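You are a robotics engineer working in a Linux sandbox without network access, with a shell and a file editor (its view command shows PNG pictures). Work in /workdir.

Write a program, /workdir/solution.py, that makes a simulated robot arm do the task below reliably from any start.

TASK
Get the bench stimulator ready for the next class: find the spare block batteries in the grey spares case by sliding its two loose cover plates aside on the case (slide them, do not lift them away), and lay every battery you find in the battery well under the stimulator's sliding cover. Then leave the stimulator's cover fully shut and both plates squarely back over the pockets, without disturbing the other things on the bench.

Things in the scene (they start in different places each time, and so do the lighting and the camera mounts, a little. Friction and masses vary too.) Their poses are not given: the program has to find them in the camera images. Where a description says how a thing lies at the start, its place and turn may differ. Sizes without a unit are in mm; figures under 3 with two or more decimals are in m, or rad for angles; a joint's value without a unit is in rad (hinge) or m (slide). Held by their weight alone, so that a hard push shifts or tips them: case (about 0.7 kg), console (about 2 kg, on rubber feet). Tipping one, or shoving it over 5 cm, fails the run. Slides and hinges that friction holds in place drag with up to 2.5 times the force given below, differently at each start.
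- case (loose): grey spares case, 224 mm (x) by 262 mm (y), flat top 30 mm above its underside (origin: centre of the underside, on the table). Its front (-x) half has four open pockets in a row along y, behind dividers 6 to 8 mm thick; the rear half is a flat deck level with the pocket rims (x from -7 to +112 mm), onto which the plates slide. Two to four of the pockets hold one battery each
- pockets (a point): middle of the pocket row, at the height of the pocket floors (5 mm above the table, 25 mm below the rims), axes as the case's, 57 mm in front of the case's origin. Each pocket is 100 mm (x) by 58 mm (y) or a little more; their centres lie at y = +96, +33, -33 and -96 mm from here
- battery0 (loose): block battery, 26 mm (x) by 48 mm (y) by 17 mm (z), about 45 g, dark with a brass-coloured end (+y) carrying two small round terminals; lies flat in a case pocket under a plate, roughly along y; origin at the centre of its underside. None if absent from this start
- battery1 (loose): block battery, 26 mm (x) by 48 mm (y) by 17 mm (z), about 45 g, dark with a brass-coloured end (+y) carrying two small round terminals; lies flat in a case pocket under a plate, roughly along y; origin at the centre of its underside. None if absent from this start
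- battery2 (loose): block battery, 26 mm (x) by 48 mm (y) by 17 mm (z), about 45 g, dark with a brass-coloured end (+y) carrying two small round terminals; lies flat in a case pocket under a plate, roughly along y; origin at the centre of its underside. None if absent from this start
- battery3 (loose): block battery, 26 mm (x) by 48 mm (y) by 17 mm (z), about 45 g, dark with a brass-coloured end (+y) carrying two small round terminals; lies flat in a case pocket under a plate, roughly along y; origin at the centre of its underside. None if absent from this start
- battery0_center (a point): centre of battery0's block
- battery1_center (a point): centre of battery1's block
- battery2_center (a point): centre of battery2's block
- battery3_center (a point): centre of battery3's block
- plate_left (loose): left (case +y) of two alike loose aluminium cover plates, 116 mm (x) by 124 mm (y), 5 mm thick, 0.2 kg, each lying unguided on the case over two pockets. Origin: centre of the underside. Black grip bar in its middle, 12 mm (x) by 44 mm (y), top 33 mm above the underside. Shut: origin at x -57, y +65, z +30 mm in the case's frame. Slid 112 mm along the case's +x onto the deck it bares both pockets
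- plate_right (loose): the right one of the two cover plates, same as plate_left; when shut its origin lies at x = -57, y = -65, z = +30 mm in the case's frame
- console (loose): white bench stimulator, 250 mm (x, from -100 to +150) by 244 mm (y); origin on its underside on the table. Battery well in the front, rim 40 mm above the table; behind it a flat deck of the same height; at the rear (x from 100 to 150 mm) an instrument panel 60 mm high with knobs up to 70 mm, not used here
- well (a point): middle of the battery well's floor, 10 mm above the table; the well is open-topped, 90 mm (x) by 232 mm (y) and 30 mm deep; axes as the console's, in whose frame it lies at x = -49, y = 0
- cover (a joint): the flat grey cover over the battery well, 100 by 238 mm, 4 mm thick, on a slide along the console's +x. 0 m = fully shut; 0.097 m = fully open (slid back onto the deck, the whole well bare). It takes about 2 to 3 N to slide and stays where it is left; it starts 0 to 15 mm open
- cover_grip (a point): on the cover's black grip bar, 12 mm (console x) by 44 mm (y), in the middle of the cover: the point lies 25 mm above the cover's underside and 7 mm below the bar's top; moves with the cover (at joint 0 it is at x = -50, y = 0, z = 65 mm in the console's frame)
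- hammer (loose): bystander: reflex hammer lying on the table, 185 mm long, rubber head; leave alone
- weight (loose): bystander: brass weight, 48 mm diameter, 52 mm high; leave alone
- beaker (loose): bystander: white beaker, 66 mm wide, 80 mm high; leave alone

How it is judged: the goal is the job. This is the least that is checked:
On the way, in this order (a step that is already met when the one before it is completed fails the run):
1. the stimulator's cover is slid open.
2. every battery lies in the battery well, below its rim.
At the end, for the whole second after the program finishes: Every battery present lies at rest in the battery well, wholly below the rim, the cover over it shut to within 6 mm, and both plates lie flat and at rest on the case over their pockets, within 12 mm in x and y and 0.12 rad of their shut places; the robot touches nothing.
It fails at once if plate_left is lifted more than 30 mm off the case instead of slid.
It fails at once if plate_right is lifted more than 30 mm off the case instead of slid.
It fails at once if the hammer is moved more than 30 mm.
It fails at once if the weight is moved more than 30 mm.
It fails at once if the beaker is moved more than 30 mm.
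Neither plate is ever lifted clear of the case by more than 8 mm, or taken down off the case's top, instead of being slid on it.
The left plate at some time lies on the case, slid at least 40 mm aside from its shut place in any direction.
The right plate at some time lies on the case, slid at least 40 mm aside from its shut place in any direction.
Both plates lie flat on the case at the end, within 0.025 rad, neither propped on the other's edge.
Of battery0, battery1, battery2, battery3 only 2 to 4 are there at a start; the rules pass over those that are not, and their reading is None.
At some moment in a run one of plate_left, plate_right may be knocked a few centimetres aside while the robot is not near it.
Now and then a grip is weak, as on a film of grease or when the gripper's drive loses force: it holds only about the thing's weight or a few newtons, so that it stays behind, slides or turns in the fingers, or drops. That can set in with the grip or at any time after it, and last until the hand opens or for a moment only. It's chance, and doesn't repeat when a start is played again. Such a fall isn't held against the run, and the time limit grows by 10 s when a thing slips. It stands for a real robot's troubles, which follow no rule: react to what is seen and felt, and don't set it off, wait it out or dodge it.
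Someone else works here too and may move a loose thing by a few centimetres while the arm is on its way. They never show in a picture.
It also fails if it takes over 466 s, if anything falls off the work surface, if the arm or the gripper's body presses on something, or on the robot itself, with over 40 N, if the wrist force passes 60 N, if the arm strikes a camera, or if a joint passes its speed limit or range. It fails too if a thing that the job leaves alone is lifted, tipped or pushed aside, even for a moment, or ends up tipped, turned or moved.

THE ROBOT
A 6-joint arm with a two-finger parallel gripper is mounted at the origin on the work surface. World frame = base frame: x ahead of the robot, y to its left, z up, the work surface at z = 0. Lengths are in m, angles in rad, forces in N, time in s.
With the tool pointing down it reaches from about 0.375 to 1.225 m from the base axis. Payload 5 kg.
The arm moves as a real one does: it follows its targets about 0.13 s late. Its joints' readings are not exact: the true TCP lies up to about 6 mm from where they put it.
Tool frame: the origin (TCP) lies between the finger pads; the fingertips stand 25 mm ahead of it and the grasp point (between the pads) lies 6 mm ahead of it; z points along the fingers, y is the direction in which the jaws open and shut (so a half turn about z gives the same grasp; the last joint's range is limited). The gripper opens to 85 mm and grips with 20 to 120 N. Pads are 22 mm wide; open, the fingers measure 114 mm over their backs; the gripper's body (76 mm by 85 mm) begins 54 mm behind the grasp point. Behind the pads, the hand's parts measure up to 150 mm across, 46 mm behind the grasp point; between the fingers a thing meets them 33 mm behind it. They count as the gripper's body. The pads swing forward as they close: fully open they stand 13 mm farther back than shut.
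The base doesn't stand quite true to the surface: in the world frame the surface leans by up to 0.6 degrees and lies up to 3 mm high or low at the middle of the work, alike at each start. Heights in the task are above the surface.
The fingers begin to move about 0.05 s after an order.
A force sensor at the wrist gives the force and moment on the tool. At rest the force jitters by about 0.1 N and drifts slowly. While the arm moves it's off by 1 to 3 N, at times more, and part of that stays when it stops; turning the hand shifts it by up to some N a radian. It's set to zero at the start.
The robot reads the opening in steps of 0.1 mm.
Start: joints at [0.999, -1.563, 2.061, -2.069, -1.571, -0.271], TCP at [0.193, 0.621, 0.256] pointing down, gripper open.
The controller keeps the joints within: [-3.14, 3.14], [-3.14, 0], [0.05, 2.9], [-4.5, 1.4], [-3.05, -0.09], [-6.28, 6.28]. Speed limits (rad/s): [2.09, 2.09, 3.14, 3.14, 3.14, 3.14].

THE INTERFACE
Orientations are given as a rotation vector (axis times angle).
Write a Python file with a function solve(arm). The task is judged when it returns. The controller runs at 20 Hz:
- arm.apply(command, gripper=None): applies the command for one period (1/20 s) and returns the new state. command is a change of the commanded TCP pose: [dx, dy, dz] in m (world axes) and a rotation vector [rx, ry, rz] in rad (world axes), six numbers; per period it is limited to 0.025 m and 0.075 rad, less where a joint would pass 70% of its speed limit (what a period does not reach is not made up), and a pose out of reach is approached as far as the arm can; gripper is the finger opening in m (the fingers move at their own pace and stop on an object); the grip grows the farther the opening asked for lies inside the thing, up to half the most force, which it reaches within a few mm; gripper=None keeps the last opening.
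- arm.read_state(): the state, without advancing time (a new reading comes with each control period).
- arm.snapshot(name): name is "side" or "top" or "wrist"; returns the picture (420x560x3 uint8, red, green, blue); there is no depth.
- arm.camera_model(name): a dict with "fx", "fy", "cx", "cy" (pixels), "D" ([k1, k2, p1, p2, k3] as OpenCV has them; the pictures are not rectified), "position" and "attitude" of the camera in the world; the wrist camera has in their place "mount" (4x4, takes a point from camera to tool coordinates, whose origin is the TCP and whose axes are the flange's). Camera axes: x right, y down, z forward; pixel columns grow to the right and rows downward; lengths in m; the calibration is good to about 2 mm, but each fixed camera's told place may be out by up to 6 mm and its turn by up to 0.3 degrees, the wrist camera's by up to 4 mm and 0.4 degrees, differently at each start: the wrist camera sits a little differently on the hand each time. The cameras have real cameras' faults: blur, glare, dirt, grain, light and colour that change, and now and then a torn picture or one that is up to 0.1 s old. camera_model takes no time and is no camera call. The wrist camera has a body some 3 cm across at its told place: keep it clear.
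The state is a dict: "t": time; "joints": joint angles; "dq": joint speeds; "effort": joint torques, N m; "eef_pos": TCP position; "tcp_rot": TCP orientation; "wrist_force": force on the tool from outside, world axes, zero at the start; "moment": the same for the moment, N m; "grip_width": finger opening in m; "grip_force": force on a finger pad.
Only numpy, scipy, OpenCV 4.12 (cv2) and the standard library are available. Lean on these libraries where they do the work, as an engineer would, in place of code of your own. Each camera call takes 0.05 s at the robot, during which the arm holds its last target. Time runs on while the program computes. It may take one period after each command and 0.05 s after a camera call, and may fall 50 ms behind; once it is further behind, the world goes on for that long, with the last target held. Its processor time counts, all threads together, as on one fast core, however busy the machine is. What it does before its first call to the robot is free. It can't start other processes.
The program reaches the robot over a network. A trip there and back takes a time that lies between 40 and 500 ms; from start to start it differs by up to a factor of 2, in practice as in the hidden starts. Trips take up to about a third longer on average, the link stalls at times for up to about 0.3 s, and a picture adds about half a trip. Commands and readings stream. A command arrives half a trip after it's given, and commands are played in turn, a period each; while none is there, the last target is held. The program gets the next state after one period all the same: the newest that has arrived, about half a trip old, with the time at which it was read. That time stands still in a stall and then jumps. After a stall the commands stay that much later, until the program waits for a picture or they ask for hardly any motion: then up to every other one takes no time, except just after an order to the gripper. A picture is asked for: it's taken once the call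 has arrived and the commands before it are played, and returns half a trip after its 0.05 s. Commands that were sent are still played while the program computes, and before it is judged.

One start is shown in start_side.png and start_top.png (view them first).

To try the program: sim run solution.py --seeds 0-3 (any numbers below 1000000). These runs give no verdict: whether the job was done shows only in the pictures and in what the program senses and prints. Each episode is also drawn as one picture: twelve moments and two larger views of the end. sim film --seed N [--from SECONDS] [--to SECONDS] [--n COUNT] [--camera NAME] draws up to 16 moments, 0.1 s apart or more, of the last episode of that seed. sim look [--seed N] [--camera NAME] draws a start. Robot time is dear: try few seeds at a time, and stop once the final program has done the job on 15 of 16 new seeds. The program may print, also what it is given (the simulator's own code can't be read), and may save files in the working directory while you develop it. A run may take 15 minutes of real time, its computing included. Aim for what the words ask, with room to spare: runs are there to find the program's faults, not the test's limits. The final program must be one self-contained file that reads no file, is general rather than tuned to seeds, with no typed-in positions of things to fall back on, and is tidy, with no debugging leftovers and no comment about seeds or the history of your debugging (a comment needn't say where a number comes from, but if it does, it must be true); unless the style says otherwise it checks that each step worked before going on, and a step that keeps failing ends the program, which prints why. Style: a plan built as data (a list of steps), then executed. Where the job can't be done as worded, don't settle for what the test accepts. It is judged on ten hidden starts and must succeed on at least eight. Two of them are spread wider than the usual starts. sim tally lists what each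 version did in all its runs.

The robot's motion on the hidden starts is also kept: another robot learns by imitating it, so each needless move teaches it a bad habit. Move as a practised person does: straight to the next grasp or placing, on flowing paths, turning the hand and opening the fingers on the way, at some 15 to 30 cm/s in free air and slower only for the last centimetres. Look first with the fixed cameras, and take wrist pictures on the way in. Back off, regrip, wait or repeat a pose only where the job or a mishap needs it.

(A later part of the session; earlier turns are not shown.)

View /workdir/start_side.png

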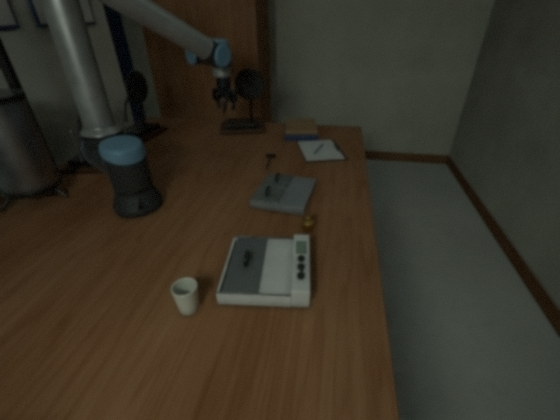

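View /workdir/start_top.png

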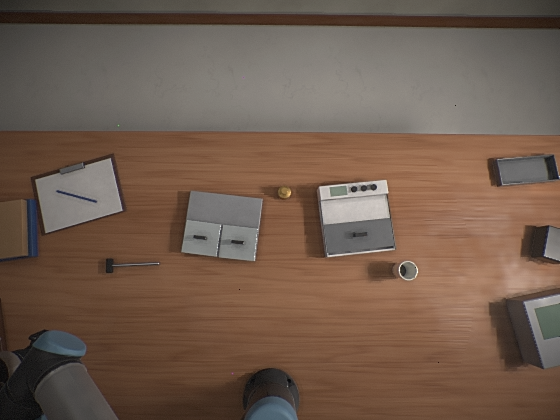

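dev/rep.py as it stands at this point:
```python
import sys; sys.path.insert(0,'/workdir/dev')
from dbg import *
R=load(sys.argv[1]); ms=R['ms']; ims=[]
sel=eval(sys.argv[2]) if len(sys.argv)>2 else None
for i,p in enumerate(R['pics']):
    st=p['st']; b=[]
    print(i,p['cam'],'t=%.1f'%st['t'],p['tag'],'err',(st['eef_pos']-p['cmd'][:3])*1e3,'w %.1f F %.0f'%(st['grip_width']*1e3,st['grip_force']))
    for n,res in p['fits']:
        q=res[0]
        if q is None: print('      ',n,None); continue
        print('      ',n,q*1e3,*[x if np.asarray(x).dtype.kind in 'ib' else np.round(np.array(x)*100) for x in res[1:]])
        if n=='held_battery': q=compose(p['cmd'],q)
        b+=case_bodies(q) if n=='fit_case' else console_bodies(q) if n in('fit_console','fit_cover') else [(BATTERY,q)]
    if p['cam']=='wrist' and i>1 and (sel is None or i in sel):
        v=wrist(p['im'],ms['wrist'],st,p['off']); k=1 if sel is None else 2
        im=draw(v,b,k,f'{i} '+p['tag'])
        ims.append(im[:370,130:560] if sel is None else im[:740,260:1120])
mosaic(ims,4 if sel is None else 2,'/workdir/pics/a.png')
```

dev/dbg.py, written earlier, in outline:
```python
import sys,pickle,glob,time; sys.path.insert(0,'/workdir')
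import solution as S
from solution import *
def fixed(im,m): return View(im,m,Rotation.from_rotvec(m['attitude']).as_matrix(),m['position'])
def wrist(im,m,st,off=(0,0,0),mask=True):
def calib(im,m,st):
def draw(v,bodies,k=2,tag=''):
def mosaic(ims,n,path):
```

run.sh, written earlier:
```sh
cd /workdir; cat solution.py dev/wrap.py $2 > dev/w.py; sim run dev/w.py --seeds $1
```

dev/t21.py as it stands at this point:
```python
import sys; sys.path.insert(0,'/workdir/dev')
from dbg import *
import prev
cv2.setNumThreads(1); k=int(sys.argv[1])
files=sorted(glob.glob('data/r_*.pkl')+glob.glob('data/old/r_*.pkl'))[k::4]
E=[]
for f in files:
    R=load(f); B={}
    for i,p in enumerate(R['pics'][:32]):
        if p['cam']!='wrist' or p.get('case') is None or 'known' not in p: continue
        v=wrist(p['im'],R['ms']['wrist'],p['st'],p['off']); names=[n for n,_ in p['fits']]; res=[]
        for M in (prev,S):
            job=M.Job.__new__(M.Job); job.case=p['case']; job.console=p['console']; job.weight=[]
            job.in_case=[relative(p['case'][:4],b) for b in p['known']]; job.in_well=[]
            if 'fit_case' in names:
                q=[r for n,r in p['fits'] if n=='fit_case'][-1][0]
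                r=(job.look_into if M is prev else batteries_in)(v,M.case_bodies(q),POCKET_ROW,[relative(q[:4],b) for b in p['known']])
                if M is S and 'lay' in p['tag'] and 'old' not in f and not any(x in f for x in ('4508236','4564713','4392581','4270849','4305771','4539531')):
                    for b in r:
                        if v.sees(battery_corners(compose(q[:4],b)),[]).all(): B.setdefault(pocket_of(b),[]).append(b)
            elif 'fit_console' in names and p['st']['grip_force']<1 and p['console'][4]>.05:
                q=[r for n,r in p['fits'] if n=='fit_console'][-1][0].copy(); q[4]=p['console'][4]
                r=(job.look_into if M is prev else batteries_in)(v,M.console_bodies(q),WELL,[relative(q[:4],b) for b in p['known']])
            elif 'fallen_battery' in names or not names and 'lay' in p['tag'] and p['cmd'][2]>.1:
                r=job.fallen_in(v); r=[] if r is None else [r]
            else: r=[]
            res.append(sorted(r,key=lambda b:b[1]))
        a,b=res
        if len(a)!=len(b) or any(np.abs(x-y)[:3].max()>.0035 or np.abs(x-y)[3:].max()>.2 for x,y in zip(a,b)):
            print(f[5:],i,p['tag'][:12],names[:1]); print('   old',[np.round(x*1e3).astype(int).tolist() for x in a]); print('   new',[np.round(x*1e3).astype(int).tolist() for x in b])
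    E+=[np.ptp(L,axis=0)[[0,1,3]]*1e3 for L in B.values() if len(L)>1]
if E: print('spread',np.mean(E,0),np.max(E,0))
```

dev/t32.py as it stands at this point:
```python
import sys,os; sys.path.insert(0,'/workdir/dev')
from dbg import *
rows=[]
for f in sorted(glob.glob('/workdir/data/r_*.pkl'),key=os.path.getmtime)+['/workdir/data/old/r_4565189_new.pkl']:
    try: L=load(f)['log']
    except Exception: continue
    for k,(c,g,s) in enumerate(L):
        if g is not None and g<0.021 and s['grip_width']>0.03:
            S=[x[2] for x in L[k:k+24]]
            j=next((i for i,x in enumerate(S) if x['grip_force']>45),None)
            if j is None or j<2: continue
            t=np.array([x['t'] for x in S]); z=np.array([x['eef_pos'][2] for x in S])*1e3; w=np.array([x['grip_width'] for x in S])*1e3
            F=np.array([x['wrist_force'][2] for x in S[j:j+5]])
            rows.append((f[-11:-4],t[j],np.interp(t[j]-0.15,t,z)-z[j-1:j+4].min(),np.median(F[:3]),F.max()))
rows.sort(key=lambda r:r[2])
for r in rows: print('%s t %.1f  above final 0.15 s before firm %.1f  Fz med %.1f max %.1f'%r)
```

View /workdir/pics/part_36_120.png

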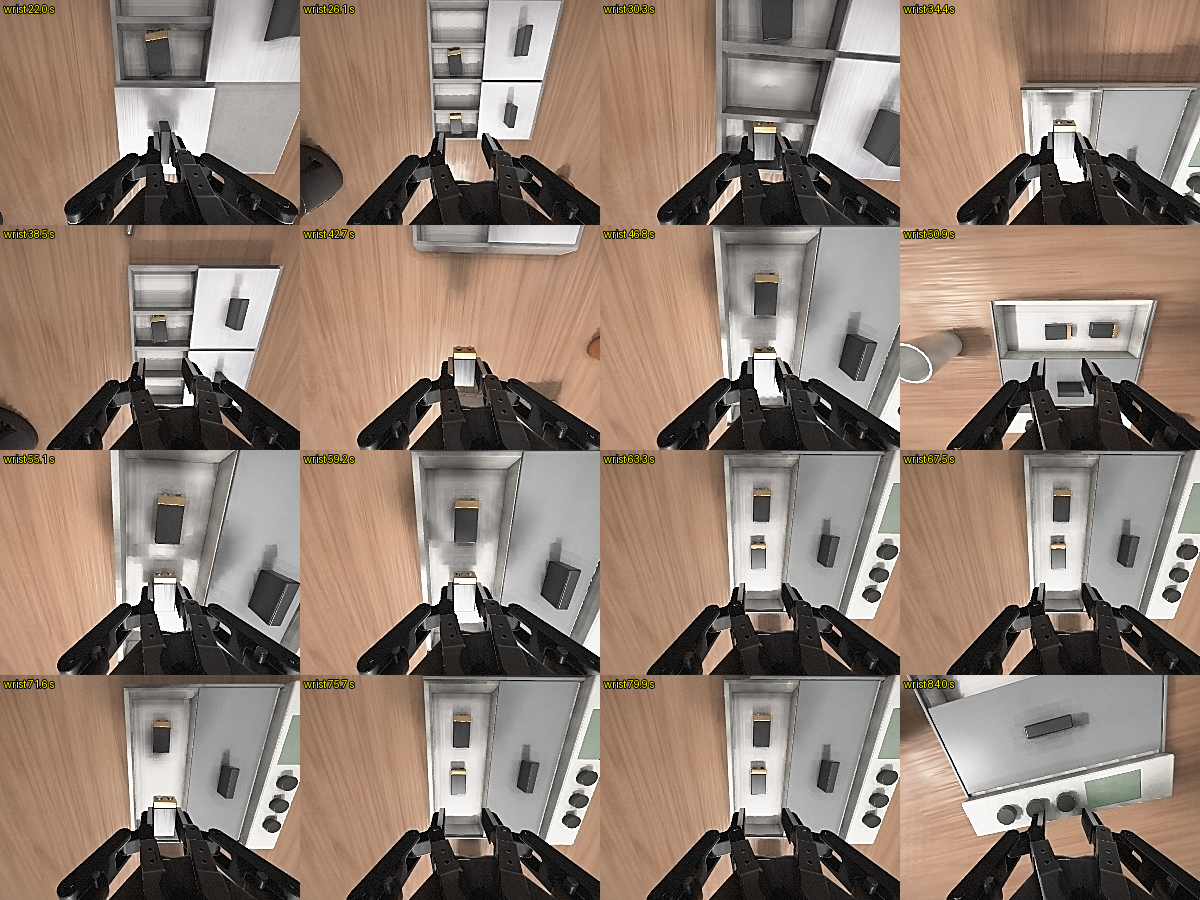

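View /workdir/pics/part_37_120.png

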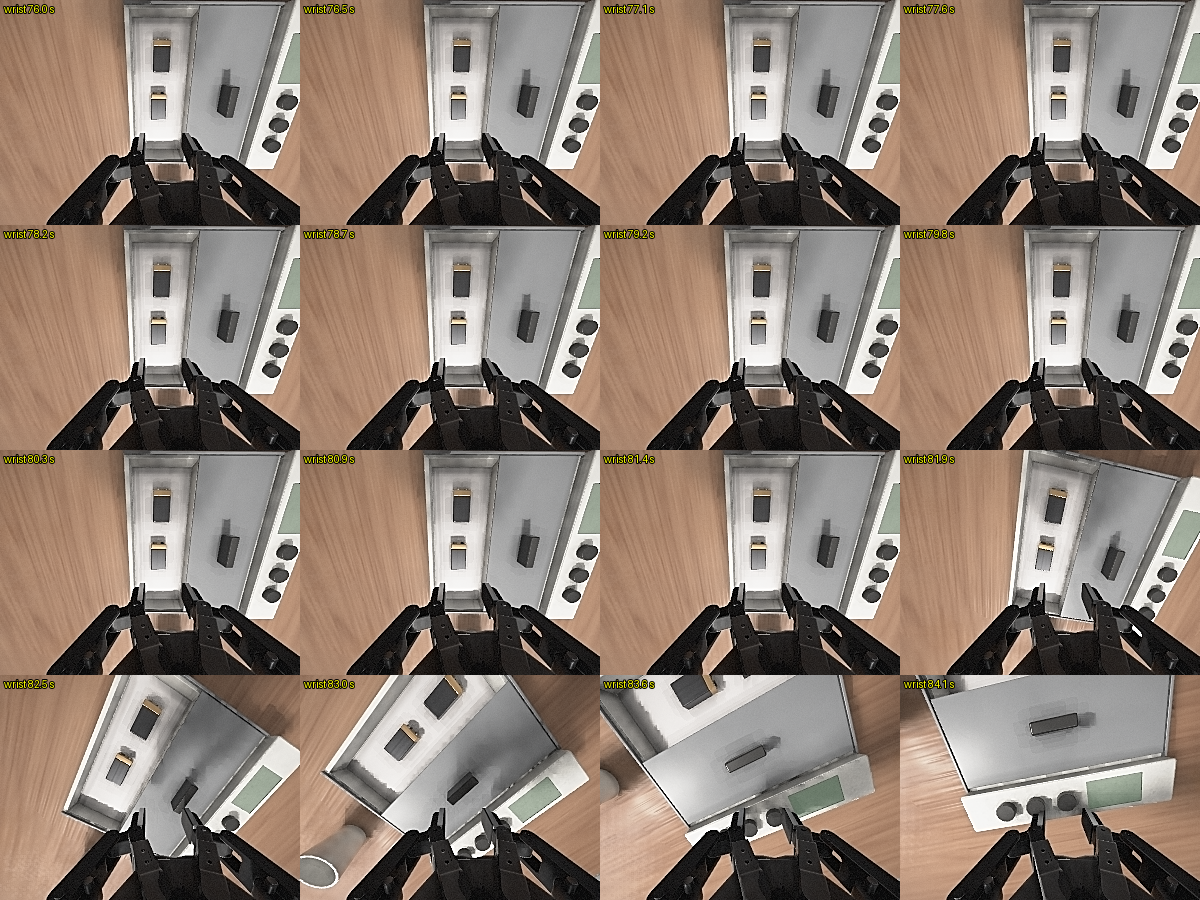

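```bash
cd /workdir && bash dev/run.sh 120 | tee dev/last.txt; K=$(sed -n 's/.* key \([0-9]*\)/\1/p' dev/last.txt); python3 dev/rep.py $K
```

View /workdir/pics/a.png

```text
seed 120: ran (96.95 s, 5.99 s of it while the program computed)
  peaks (forces smoothed over 0.04 s; joint_speed as a share of its limit): {'wrist_N': 9.99, 'joint_speed': 0.38}
  printed:
    0.0 key 4420216
    95.2 Done: 2 batteries in the well, the cover and both plates shut.
    95.2 cover -0.0 plates [-1.  -0.7  4.1 -0.   0.2  0.1] well [[-51, 63, 18, -1612], [-50, -3, 18, 3114]]
seed 120 drawn, picture: /workdir/pics/film_71_120.png
1 run
0 top t=0.6 find the case and the stimulator err [ 0. -0. -0.] w 85.4 F 0
1 wrist t=1.8 find the case and the stimulator err [ 0. -0. -0.] w 85.4 F 0
2 wrist t=6.8 open the cover err [ 0. -0. -0.] w 36.0 F 0
       fit_cover [ 514.7 -252.4    3.6  -41.7   14. ] [95. 73.] [100  64]
       fit_console [ 514.7 -252.4    3.6  -41.7   14. ] [95. 73.] [100  64]
3 wrist t=10.4 open the cover err [ 0. -0. -0.] w 36.0 F 0
       fit_cover [ 514.9 -251.7    3.7  -40.9   96.3] [90. 90.] [103  58]
4 wrist t=14.3 slide the left plate aside err [-0. -0. -0.] w 36.0 F 0
       fit_case [464.1 281.3   7.4  40.1 -55.5  63.6  -3.5 -58.4 -64.8   2.1] [97. 95. 50.] [70 81 20]
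5 wrist t=19.7 slide the right plate aside err [ 0.  0. -0.] w 36.0 F 0
       fit_case [463.7 279.2   7.8  42.   46.2  64.1  -0.2 -57.7 -65.3   1.3] [86. 89. 89.] [115  47  79]
       battery_at [399.1 309.   21.3 202.9  -0.    0. ] 56.0 98.0
6 wrist t=24.8 lay the batteries in the well err [0. 0. 0.] w 44.1 F 0
       fit_case [462.5 280.3   8.9  40.1  46.1  63.5  -2.6  44.4 -64.6  -8.2] [ 85.  97. 100.] [205  72  82]
       battery_at [397.7 309.3  22.4 197.9  -0.    0. ] 54.0 95.0
       battery_at [407.3 179.5  22.4 109.4   0.   -0. ] 40.0 85.0
       battery_at [450.7 202.2  22.4 244.6   0.   -0. ] 5.0 37.0
       fallen_battery [  429.8   227.5    26.9 -1536.     -0.   1570.8] 15.0 31.0
7 wrist t=27.8 lay the batteries in the well err [ 0. -0. -0.] w 44.1 F 0
       fit_case [463.9 279.3   8.1  42.   45.8  63.5   1.3  44.1 -64.6  -5.8] [87. 97. 78.] [171  29  88]
       battery_at [399.5 308.8  21.6 208.5  -0.   -0.1] 48.0 97.0
       battery_at [408.3 179.   21.6 101.6  -0.   -0. ] 49.0 98.0
       battery_at [446.7 148.   21.6 -57.8  -0.    0. ] 7.0 1.0
8 wrist t=33.1 lay the batteries in the well err [-0.  0. -0.] w 25.3 F 25
       fit_cover [ 514.2 -252.4    4.3  -45.2   97.4] [70. 81.] [82 37]
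       fit_console [ 514.2 -252.4    4.3  -45.2   97.4] [70. 81.] [82 37]
       held_battery [   0.4    0.7  -27.   -17.2 -364.3   -3.1] True
9 wrist t=35.1 lay the batteries in the well err [-0.  0. -0.] w 25.3 F 25
10 wrist t=37.6 lay the batteries in the well err [ 0. -0. -0.] w 44.1 F 0
       fallen_battery [ 472.4 -191.4   22.8  -96.1   -0.1    0. ] 37.0 85.0
       fallen_battery [  701.3  -186.3    14.7 -1583.4    -0.      0.1] 38.0 68.0
       fallen_battery [  700.   -173.5    14.7 -2620.6     0.      0. ] 20.0 37.0
11 wrist t=46.5 lay the batteries in the well err [-0.  0. -0.] w 47.4 F 29
       fit_cover [ 513.5 -251.2    4.6  -55.2   97.7] [61. 76.] [76 38]
       fit_console [ 513.5 -251.2    4.6  -55.2   97.7] [61. 76.] [76 38]
       held_battery [    0.      0.    -16.5 -1570.8    -0.1     0. ] False
12 wrist t=51.3 lay the batteries in the well err [ 0. -0. -0.] w 44.1 F 0
       fit_case [463.1 281.5   8.5  38.6  45.8  64.3  -3.2  44.  -63.6  -7.6] [75. 92. 97.] [181  88  37]
       battery_at [398.2 310.9  22.  175.7  -0.    0. ] 45.0 98.0
       battery_at [441.3 279.9  22.   50.8  -0.   -0. ] 9.0 5.0
13 wrist t=57.4 lay the batteries in the well err [-0.  0. -0.] w 25.3 F 25
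       fit_cover [ 514.5 -252.4    3.7  -42.1   97.4] [96. 64.] [90 69]
       fit_console [ 514.5 -252.4    3.7  -42.1   97.4] [96. 64.] [90 69]
       battery_at [  466.7  -186.1    22.2 -1649.2    -0.      0. ] 66.0 93.0
       held_battery [    0.5     0.4   -18.2    -5.6 -1125.9     0.2] True
14 wrist t=59.4 lay the batteries in the well err [-0.  0. -0.] w 25.3 F 25
15 wrist t=63.3 lay the batteries in the well err [ 0.  0. -0.] w 44.1 F 0
       fallen_battery [ 468.9 -255.5   21.9  -51.1   -0.    -0.1] 50.0 69.0
16 wrist t=72.2 lay the batteries in the well err [-0.  0. -0.] w 25.3 F 24
       fit_cover [ 514.4 -252.2    3.7  -44.    97.4] [97. 65.] [90 68]
       fit_console [ 514.4 -252.2    3.7  -44.    97.4] [97. 65.] [90 68]
       battery_at [  466.7  -186.     22.2 -1652.4    -0.      0. ] 67.0 94.0
       held_battery [   0.5   -2.   -17.6 3145.7   44.5    2.6] True
17 wrist t=74.3 lay the batteries in the well err [-0.  0. -0.] w 25.3 F 24
18 wrist t=77.2 shut the cover err [ 0.  0. -0.] w 36.0 F 0
       fit_cover [ 515.2 -249.9    4.5  -44.7   96.1] [82. 77.] [100  71]
       fit_console [ 515.2 -249.9    4.5  -44.7   96.1] [82. 77.] [100  71]
       battery_at [  467.1  -185.     23.  -1657.      0.      0.1] 59.0 100.0
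       battery_at [ 465.2 -250.7   23.  3068.9   -0.    -0. ] 59.0 97.0
19 wrist t=81.1 shut the cover err [ 0.  0. -0.] w 36.0 F 0
       fit_cover [ 515.2 -252.8    4.5  -43.2   -0. ] [96. 77.] [24 60]
20 wrist t=84.8 slide the left plate back err [ 0. -0. -0.] w 36.0 F 0
       fit_case [463.7 281.7   7.8  42.7  46.2  63.9  -4.4  44.3 -63.6  -6.9] [93. 94. 30.] [176  79  20]
       battery_at [448.1 267.7  21.3 242.3  -0.    0. ] 4.0 66.0
21 wrist t=90.3 slide the right plate back err [ 0.  0. -0.] w 36.0 F 0
       fit_case [464.7 279.1   7.1  40.8 -57.3  65.2   0.6  44.8 -64.2  -2.6] [ 89. 100.  75.] [141  48  79]
       battery_at [454.7 134.9  20.6 340.8   0.    0. ] 9.0 0.0
22 wrist t=95.2 check the plates err [ 0.  0. -0.] w 36.0 F 0
       fit_case [464.1 280.    7.5  36.1 -58.   64.3   4.1 -57.  -64.8   0.1] [89. 88. 76.] [66 72 79]
```

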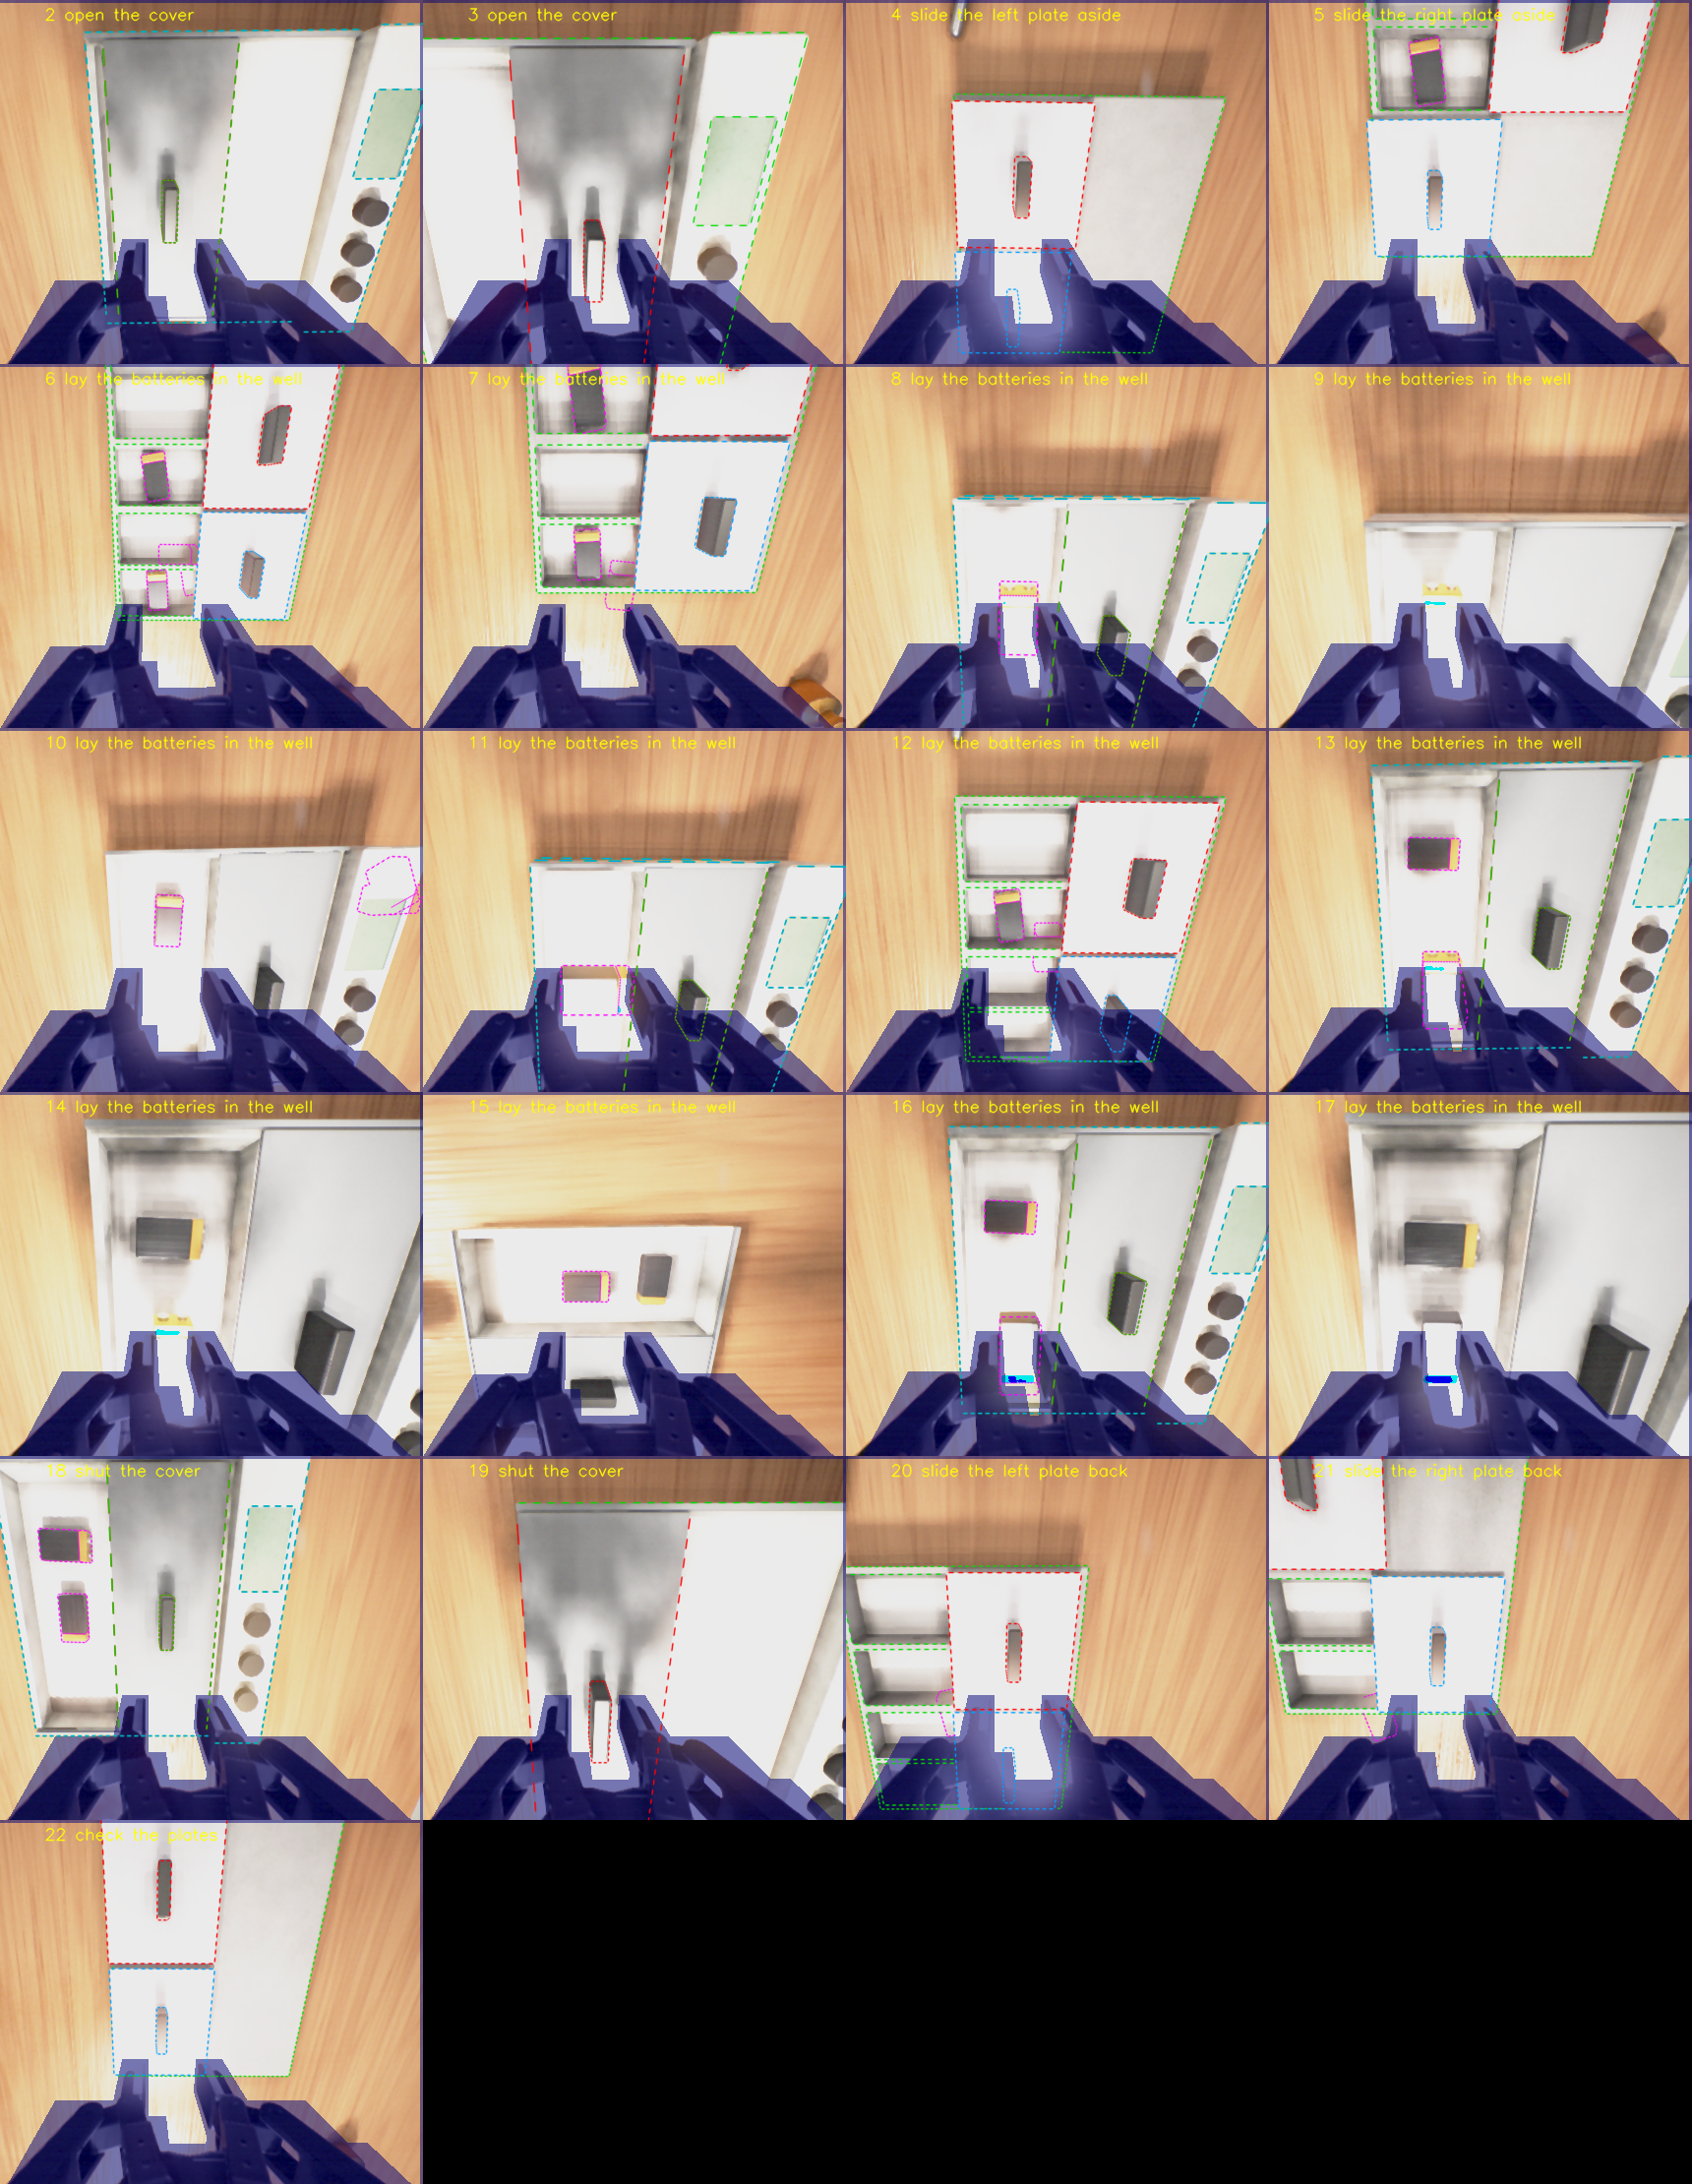

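```bash
cd /workdir && cat > dev/t33.py <<'E'
import sys,os; sys.path.insert(0,'/workdir/dev')
from dbg import *
ims=[]
for f in sorted(glob.glob('/workdir/data/r_*.pkl')+glob.glob('/workdir/data/old/r_*.pkl'),key=os.path.getmtime):
    try: R=load(f)
    except Exception: continue
    for i,p in enumerate(R['pics']):
        for n,res in p.get('fits',[]):
            if n=='held_battery' and len(res)==2 and 'off' in p:
                v=wrist(p['im'],R['ms']['wrist'],p['st'],p['off'],mask=False); hand=v.hand
                held=res[0] if not res[1] else np.array([0,0,-.019,0,0,0.])
                if len(held)!=6: continue
                opening = np.ptp(battery_corners(held)[:, 0]) / MM
                pads = [(Shape([(s * opening / 2, s * opening / 2 + 7 * s)[::s] + (-11, 11, -23, 14) for s in (-1, 1)]), hand)]
                down = np.arange(-0.016, 0.003, 0.001)[:, None] * Z
                def swung(angle):
                    turn = Rotation.from_rotvec(angle * X) * Rotation.from_matrix(rotation(held))
                    return compose(hand, [*held[:3], *turn.as_euler("ZXY")])
                (_, a), = fit_battery(v, [swung(0.0)], down[-6:], [0.001, 0.002, 0.001, 0.03, 0.03, 0.02], pads)
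                (pose, b), = fit_battery(v, [swung(a) for a in np.arange(-1.5, 1.51, 0.1)], down,[0.001, 0.003, 0.003, 0.03, 0.15, 0.02], pads)
                pts=to_world(hand,box_points((-7,7,-15,15),(0,0),0)+[0,held[1],battery_corners(held)[:,2].max()])
                g=v.sample(v.image[...,1].copy(),v.project(pts)[None])
                print(f[-12:-4],i,'grasped %.2f slipped %.2f'%(a,b),'SLIP' if b>a+.05 else '    ','bleached %.2f'%(g>245).mean(),'median',np.median(g),relative(hand,pose)*1e3)
                if b>a+.02 or np.median(g)>200:
                    im=cv2.resize(v.image[190:350,220:380,::-1],None,fx=2,fy=2,interpolation=2); cv2.putText(im,'%s %d %.2f %.2f'%(f[-11:-4],i,a,b),(2,14),0,.5,(0,0,255),1,16); ims.append(im)
mosaic(ims,6,'/workdir/pics/a.png')
E
python3 dev/t33.py; cat dev/t21.py; cat dev/drop.py
```

View /workdir/pics/a.png

```text
_4266261 11 grasped 0.58 slipped 0.62      bleached 0.08 median 181.5 [   -0.3    -1.1   -20.2 -3138.7  -102.3     6.8]
_4266261 15 grasped 0.50 slipped 0.51      bleached 0.00 median 190.5 [  -0.4   -1.   -17.8   -2.5 -173.5   -3.7]
_4300323 10 grasped 0.25 slipped 0.26      bleached 0.00 median 155.0 [   -0.      0.3   -33.9 -3047.9 -1129.3 -3085.7]
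_4300323 15 grasped 0.25 slipped 0.25      bleached 0.00 median 108.0 [  0.1  -0.2 -21.1  -2.8 -13.2   1.2]
_4300323 22 grasped 0.22 slipped 0.23      bleached 0.00 median 105.0 [  -0.     6.4  -21.1  -13.7    5.7 1572.1]
_4300323 27 grasped 0.50 slipped 0.50      bleached 0.00 median 87.5 [  0.2  -1.5 -21.6  -7.9  -4.1  -3.9]
_4564713 10 grasped 0.50 slipped 0.54      bleached 0.08 median 74.5 [   0.8   -0.1  -23.3  -12.8 -437.1  -39.9]
_4392581 11 grasped 0.59 slipped 0.58      bleached 0.00 median 61.0 [   -1.1    -6.1   -16.  -1564.8   -19.7  2570.8]
_4392581 13 grasped 0.03 slipped 0.10 SLIP bleached 0.00 median 187.0 [    0.1     0.4   -34.2    -2.6 -1367.8     0.9]
_4539531 11 grasped 0.51 slipped 0.54      bleached 0.00 median 129.0 [  0.5  -2.4 -24.1 -10.5 -38.6   2.4]
_4508236 10 grasped 0.42 slipped 0.43      bleached 0.00 median 105.0 [  0.1  -1.  -20.1  -2.3 -14.7   1. ]
_4508236 14 grasped 0.40 slipped 0.42      bleached 0.00 median 100.0 [  0.1  -1.4 -21.5   5.8  -5.8   0.8]
_4270849 10 grasped 0.38 slipped 0.37      bleached 0.00 median 91.5 [ -0.1   0.  -22.7   2.2 -17.8   1.6]
_4305771 10 grasped 0.42 slipped 0.43      bleached 0.00 median 91.0 [ -0.1  -1.2 -22.2  -0.1  -7.6  -3. ]
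_4305771 12 grasped 0.38 slipped 0.39      bleached 0.00 median 86.0 [  0.1  -0.7 -21.8   1.2 -24.   -4.1]
_4305771 18 grasped 0.45 slipped 0.44      bleached 0.00 median 84.0 [ -0.2  -0.5 -20.5   0.4   1.8  -1.9]
_4403216 9 grasped 0.30 slipped 0.30      bleached 0.00 median 85.0 [ -0.   -0.6 -21.2  -0.1  -4.2   0.3]
_4403216 11 grasped 0.28 slipped 0.28      bleached 0.00 median 74.0 [  0.2  -0.4 -21.9  13.6 -19.    2.9]
_4403216 13 grasped 0.27 slipped 0.27      bleached 0.00 median 73.0 [  0.1   0.1 -20.7  -6.   -1.1  -0.8]
_4403216 15 grasped 0.35 slipped 0.35      bleached 0.00 median 68.0 [  0.2  -0.6 -22.4  15.4  -5.5   1.2]
_4520399 8 grasped 0.53 slipped 0.55      bleached 0.00 median 97.0 [  0.1  -1.1 -21.8   2.7  -0.8  -1.6]
_4520399 10 grasped 0.42 slipped 0.43      bleached 0.00 median 90.0 [  0.8  -0.8 -24.1  -2.9  -7.9  -4.3]
_4520399 12 grasped 0.49 slipped 0.52      bleached 0.00 median 94.5 [  0.1  -1.  -21.3  -8.9 -92.9  -2.2]
_4520399 14 grasped 0.53 slipped 0.55      bleached 0.00 median 100.0 [  0.5  -0.9 -23.6  -1.   -2.8  -4. ]
_4532411 9 grasped 0.44 slipped 0.47      bleached 0.00 median 100.5 [  0.3  -1.5 -21.7  -6.2   8.4  -4.8]
_4532411 11 grasped 0.39 slipped 0.40      bleached 0.00 median 89.0 [   0.9    0.1  -35.5   -3.3 1108.4   -0.6]
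_4532411 15 grasped 0.39 slipped 0.22      bleached 0.00 median 101.0 [   0.8   -0.3  -34.9   -0.4 1103.8   -0. ]
_4532411 17 grasped 0.53 slipped 0.53      bleached 0.00 median 97.0 [  0.5  -1.2 -22.5  -4.2 -18.7  -5.2]
_4576833 8 grasped 0.52 slipped 0.52      bleached 0.00 median 103.5 [  0.5  -1.3 -23.    3.2  -8.5  -4.4]
_4576833 10 grasped 0.45 slipped 0.49      bleached 0.00 median 104.0 [   0.4   -2.   -18.3   -0.1 -175.9   -7. ]
_4241777 8 grasped 0.47 slipped 0.48      bleached 0.00 median 82.0 [ -0.1  -1.5 -22.   -7.3  -4.8   0.7]
_4241777 10 grasped 0.41 slipped 0.43      bleached 0.00 median 78.5 [   0.1   -1.1  -18.    -6.9 -158.1   -2.7]
_4424102 8 grasped 0.44 slipped 0.45      bleached 0.58 median 248.0 [ -0.3  -1.  -21.7   1.5 -49.4  -0.4]
_4424102 10 grasped 0.48 slipped 0.49      bleached 0.47 median 243.5 [  0.   -0.5 -23.5  26.5  -4.    2.8]
_4424102 12 grasped 0.42 slipped 0.37      bleached 0.56 median 248.0 [   0.1   -1.1  -24.2   -3.1 -510.8    1.4]
_4515110 8 grasped 0.50 slipped 0.52      bleached 0.00 median 143.0 [  0.2  -2.  -23.8   6.8 -22.6  -4.2]
_4515110 10 grasped 0.49 slipped 0.48      bleached 0.00 median 146.0 [   0.3   -1.5  -19.4    4.5 -147.8   -4.8]
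_4515110 12 grasped 0.46 slipped 0.46      bleached 0.00 median 148.0 [ -0.3  -1.1 -21.3  17.1  -4.2  -0. ]
_4515110 14 grasped 0.47 slipped 0.32      bleached 0.03 median 152.5 [  0.7  -2.6 -34.2   9.2 983.5  -0.9]
_4416858 8 grasped 0.47 slipped 0.48      bleached 0.08 median 219.5 [ -0.3  -0.8 -19.1   1.4 -57.5  -0.8]
_4416858 10 grasped 0.47 slipped 0.52      bleached 0.06 median 217.5 [  -0.3    0.3  -15.9    6.3 -178.2   -2. ]
_4306010 8 grasped 0.44 slipped 0.45      bleached 0.00 median 137.0 [ -0.3  -0.2 -23.8  41.8  -0.4   8.2]
_4306010 10 grasped 0.41 slipped 0.42      bleached 0.00 median 129.0 [  0.4  -1.3 -23.3  -2.4 -13.7   0.6]
_4306010 12 grasped 0.45 slipped 0.46      bleached 0.00 median 130.0 [  0.3  -0.9 -21.4  -7.7 -63.6  -1.6]
_4306010 14 grasped 0.48 slipped 0.49      bleached 0.00 median 135.0 [  0.4  -1.6 -24.5  -2.6  -5.5   0.4]
_4272203 8 grasped 0.47 slipped 0.47      bleached 0.00 median 61.0 [ -0.2  -0.8 -21.8   3.6   0.3  -2.1]
_4272203 10 grasped 0.47 slipped 0.48      bleached 0.00 median 61.0 [ -0.3  -1.1 -21.5   6.6   8.4  -1.1]
_4272203 12 grasped 0.45 slipped 0.46      bleached 0.00 median 58.0 [ -0.3  -1.1 -20.1   6.6  10.6  -3.2]
_4272203 14 grasped 0.53 slipped 0.54      bleached 0.00 median 60.0 [ -0.3  -1.  -20.6  11.8  -3.3  -1.4]
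_4561944 8 grasped 0.37 slipped 0.39      bleached 0.00 median 177.0 [  0.4  -1.  -22.  -11.8  -4.6  -0.1]
_4561944 10 grasped 0.36 slipped 0.21      bleached 0.00 median 177.0 [   0.7   -0.1  -35.    -9.2 1091.3   -2. ]
_4561944 12 grasped 0.33 slipped 0.23      bleached 0.06 median 185.0 [   0.8   -0.1  -33.3   -6.3 1085.4   -0.1]
_4561944 14 grasped 0.40 slipped 0.22      bleached 0.00 median 179.0 [   0.7   -0.1  -34.8   -8.4 1089.8   -2.3]
_4556312 14 grasped 0.48 slipped 0.50      bleached 0.00 median 199.0 [ -0.3  -1.5 -22.6   5.6   2.1  -2.9]
_4556312 18 grasped 0.47 slipped 0.48      bleached 0.00 median 196.5 [ -0.   -1.6 -22.   -3.9  -5.1  -5.4]
_4332175 10 grasped 0.48 slipped 0.50      bleached 0.00 median 75.0 [ -0.1  -0.4 -21.4   3.8  14.4  -3.5]
_4332175 15 grasped 0.58 slipped 0.41      bleached 0.00 median 82.0 [   -0.3    -7.5   -24.5 -1567.5     1.8   970.6]
_4332175 19 grasped 0.47 slipped 0.50      bleached 0.00 median 74.5 [ -0.1  -1.4 -20.8  15.1   3.9  -0. ]
_4513760 13 grasped 0.31 slipped 0.31      bleached 0.00 median 143.5 [  0.3  -0.5 -21.9  -2.8   8.2   0.4]
_4513760 15 grasped 0.27 slipped 0.27      bleached 0.00 median 145.0 [ -0.3  -0.9 -19.5  -5.1  -3.2  -0.7]
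_4453246 14 grasped 0.45 slipped 0.48      bleached 0.00 median 123.0 [  0.2  -1.3 -21.8  -5.9 -19.2  -2.1]
_4453246 25 grasped 0.56 slipped 0.57      bleached 0.00 median 116.0 [   0.3   -6.9  -18.4 1600.3   37.  2767. ]
_4314111 13 grasped 0.40 slipped 0.41      bleached 0.00 median 94.0 [  0.5  -0.9 -23.3   3.9  -4.7   0.3]
_4314111 23 grasped 0.35 slipped 0.36      bleached 0.00 median 92.0 [  0.3  -0.4 -20.9  -7.4 -22.9   1.8]
_4314111 31 grasped 0.43 slipped 0.45      bleached 0.00 median 94.0 [  0.6  -1.  -23.5   5.9   4.2  -1.1]
_4211540 8 grasped 0.56 slipped 0.58      bleached 0.00 median 138.5 [ -0.1  -1.2 -22.5   7.9  31.5  -1.4]
_4211540 12 grasped 0.44 slipped 0.48      bleached 0.00 median 140.5 [  -0.2   -1.   -20.5   -5.4 -186.4   -3.4]
_4211540 15 grasped 0.58 slipped 0.57      bleached 0.00 median 148.5 [  0.2  -1.4 -24.1   6.8  -2.3  -2.1]
5189_new 8 grasped 0.42 slipped 0.44      bleached 0.00 median 75.0 [ -0.   -1.  -21.5   2.5   5.8   0.8]
5189_new 10 grasped 0.37 slipped 0.37      bleached 0.00 median 70.5 [  0.1  -0.6 -21.5  -0.1 -10.3  -0.4]
_4565189 8 grasped 0.43 slipped 0.44      bleached 0.00 median 76.0 [  0.   -1.1 -21.5   0.9   3.4   0.8]
_4565189 14 grasped 0.37 slipped 0.38      bleached 0.00 median 72.0 [  0.   -0.5 -20.6   1.6  -4.7  -1.1]
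_4420216 8 grasped 0.31 slipped 0.36 SLIP bleached 1.00 median 255.0 [   0.4    0.8  -27.1  -16.7 -359.9   -3.3]
_4420216 11 grasped 0.20 slipped 0.19      bleached 0.83 median 255.0 [   -0.2    -0.2   -28.  -1568.1    21.3  1000.3]
_4420216 13 grasped 0.35 slipped 0.41 SLIP bleached 0.97 median 255.0 [    0.5     0.4   -18.4    -6.5 -1127.1     0.6]
_4420216 16 grasped 0.21 slipped 0.32 SLIP bleached 0.92 median 255.0 [   0.4    0.3  -27.5   -6.9 -453.4   -2.7]
import sys; sys.path.insert(0,'/workdir/dev')
from dbg import *
import prev
cv2.setNumThreads(1); k=int(sys.argv[1])
files=sorted(glob.glob('data/r_*.pkl')+glob.glob('data/old/r_*.pkl'))[k::4]
E=[]
for f in files:
    R=load(f); B={}
    for i,p in enumerate(R['pics'][:32]):
        if p['cam']!='wrist' or p.get('case') is None or 'known' not in p: continue
        v=wrist(p['im'],R['ms']['wrist'],p['st'],p['off']); names=[n for n,_ in p['fits']]; res=[]
        for M in (prev,S):
            job=M.Job.__new__(M.Job); job.case=p['case']; job.console=p['console']; job.weight=[]
            job.in_case=[relative(p['case'][:4],b) for b in p['known']]; job.in_well=[]
            if 'fit_case' in names:
                q=[r for n,r in p['fits'] if n=='fit_case'][-1][0]
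                r=(job.look_into if M is prev else batteries_in)(v,M.case_bodies(q),POCKET_ROW,[relative(q[:4],b) for b in p['known']])
                if M is S and 'lay' in p['tag'] and 'old' not in f and not any(x in f for x in ('4508236','4564713','4392581','4270849','4305771','4539531')):
                    for b in r:
                        if v.sees(battery_corners(compose(q[:4],b)),[]).all(): B.setdefault(pocket_of(b),[]).append(b)
            elif 'fit_console' in names and p['st']['grip_force']<1 and p['console'][4]>.05:
                q=[r for n,r in p['fits'] if n=='fit_console'][-1][0].copy(); q[4]=p['console'][4]
                r=(job.look_into if M is prev else batteries_in)(v,M.console_bodies(q),WELL,[relative(q[:4],b) for b in p['known']])
            elif 'fallen_battery' in names or not names and 'lay' in p['tag'] and p['cmd'][2]>.1:
                r=job.fallen_in(v); r=[] if r is None else [r]
            else: r=[]
            res.append(sorted(r,key=lambda b:b[1]))
        a,b=res
        if len(a)!=len(b) or any(np.abs(x-y)[:3].max()>.0035 or np.abs(x-y)[3:].max()>.2 for x,y in zip(a,b)):
            print(f[5:],i,p['tag'][:12],names[:1]); print('   old',[np.round(x*1e3).astype(int).tolist() for x in a]); print('   new',[np.round(x*1e3).astype(int).tolist() for x in b])
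    E+=[np.ptp(L,axis=0)[[0,1,3]]*1e3 for L in B.values() if len(L)>1]
if E: print('spread',np.mean(E,0),np.max(E,0))
_D={'n':0,'at':None,'k':0,'c':0,'rng':None,'was':False}
def _HOOK(a,c,g):
    j=_J[0]; r=j.robot
    if _D['rng'] is None: _D['rng']=np.random.default_rng(int(abs(r.cameras['top']['position'][0])*1e7)+_SALT)
    if j.held is None: _D['was']=False; _D['at']=None
    elif not _D['was']:
        _D['was']=True; _D['k']=0; _D['c']+=1
        if _D['n']<4 and _D['c']%2==1:
            d=np.linalg.norm(to_world(j.console[:4],[-.049,0,0])[:2]-r.pose[:2]); _D['at']=int(_D['rng'].uniform(5,10+d/.014)); _D['n']+=1
    if _D['at'] is not None:
        _D['k']+=1
        if _D["k"]==_D["at"] and r.opening>.02: _D["at"]=None; return c,g
        if _D["k"]==_D["at"]: g=float(r.state['grip_width'] if r.state['grip_force']>1 else .025)+.004; print('INJECT drop near',r.pose*1e3)
        if _D['k']==_D['at']+4: g=r.opening
    return c,g
_SALT=1
```

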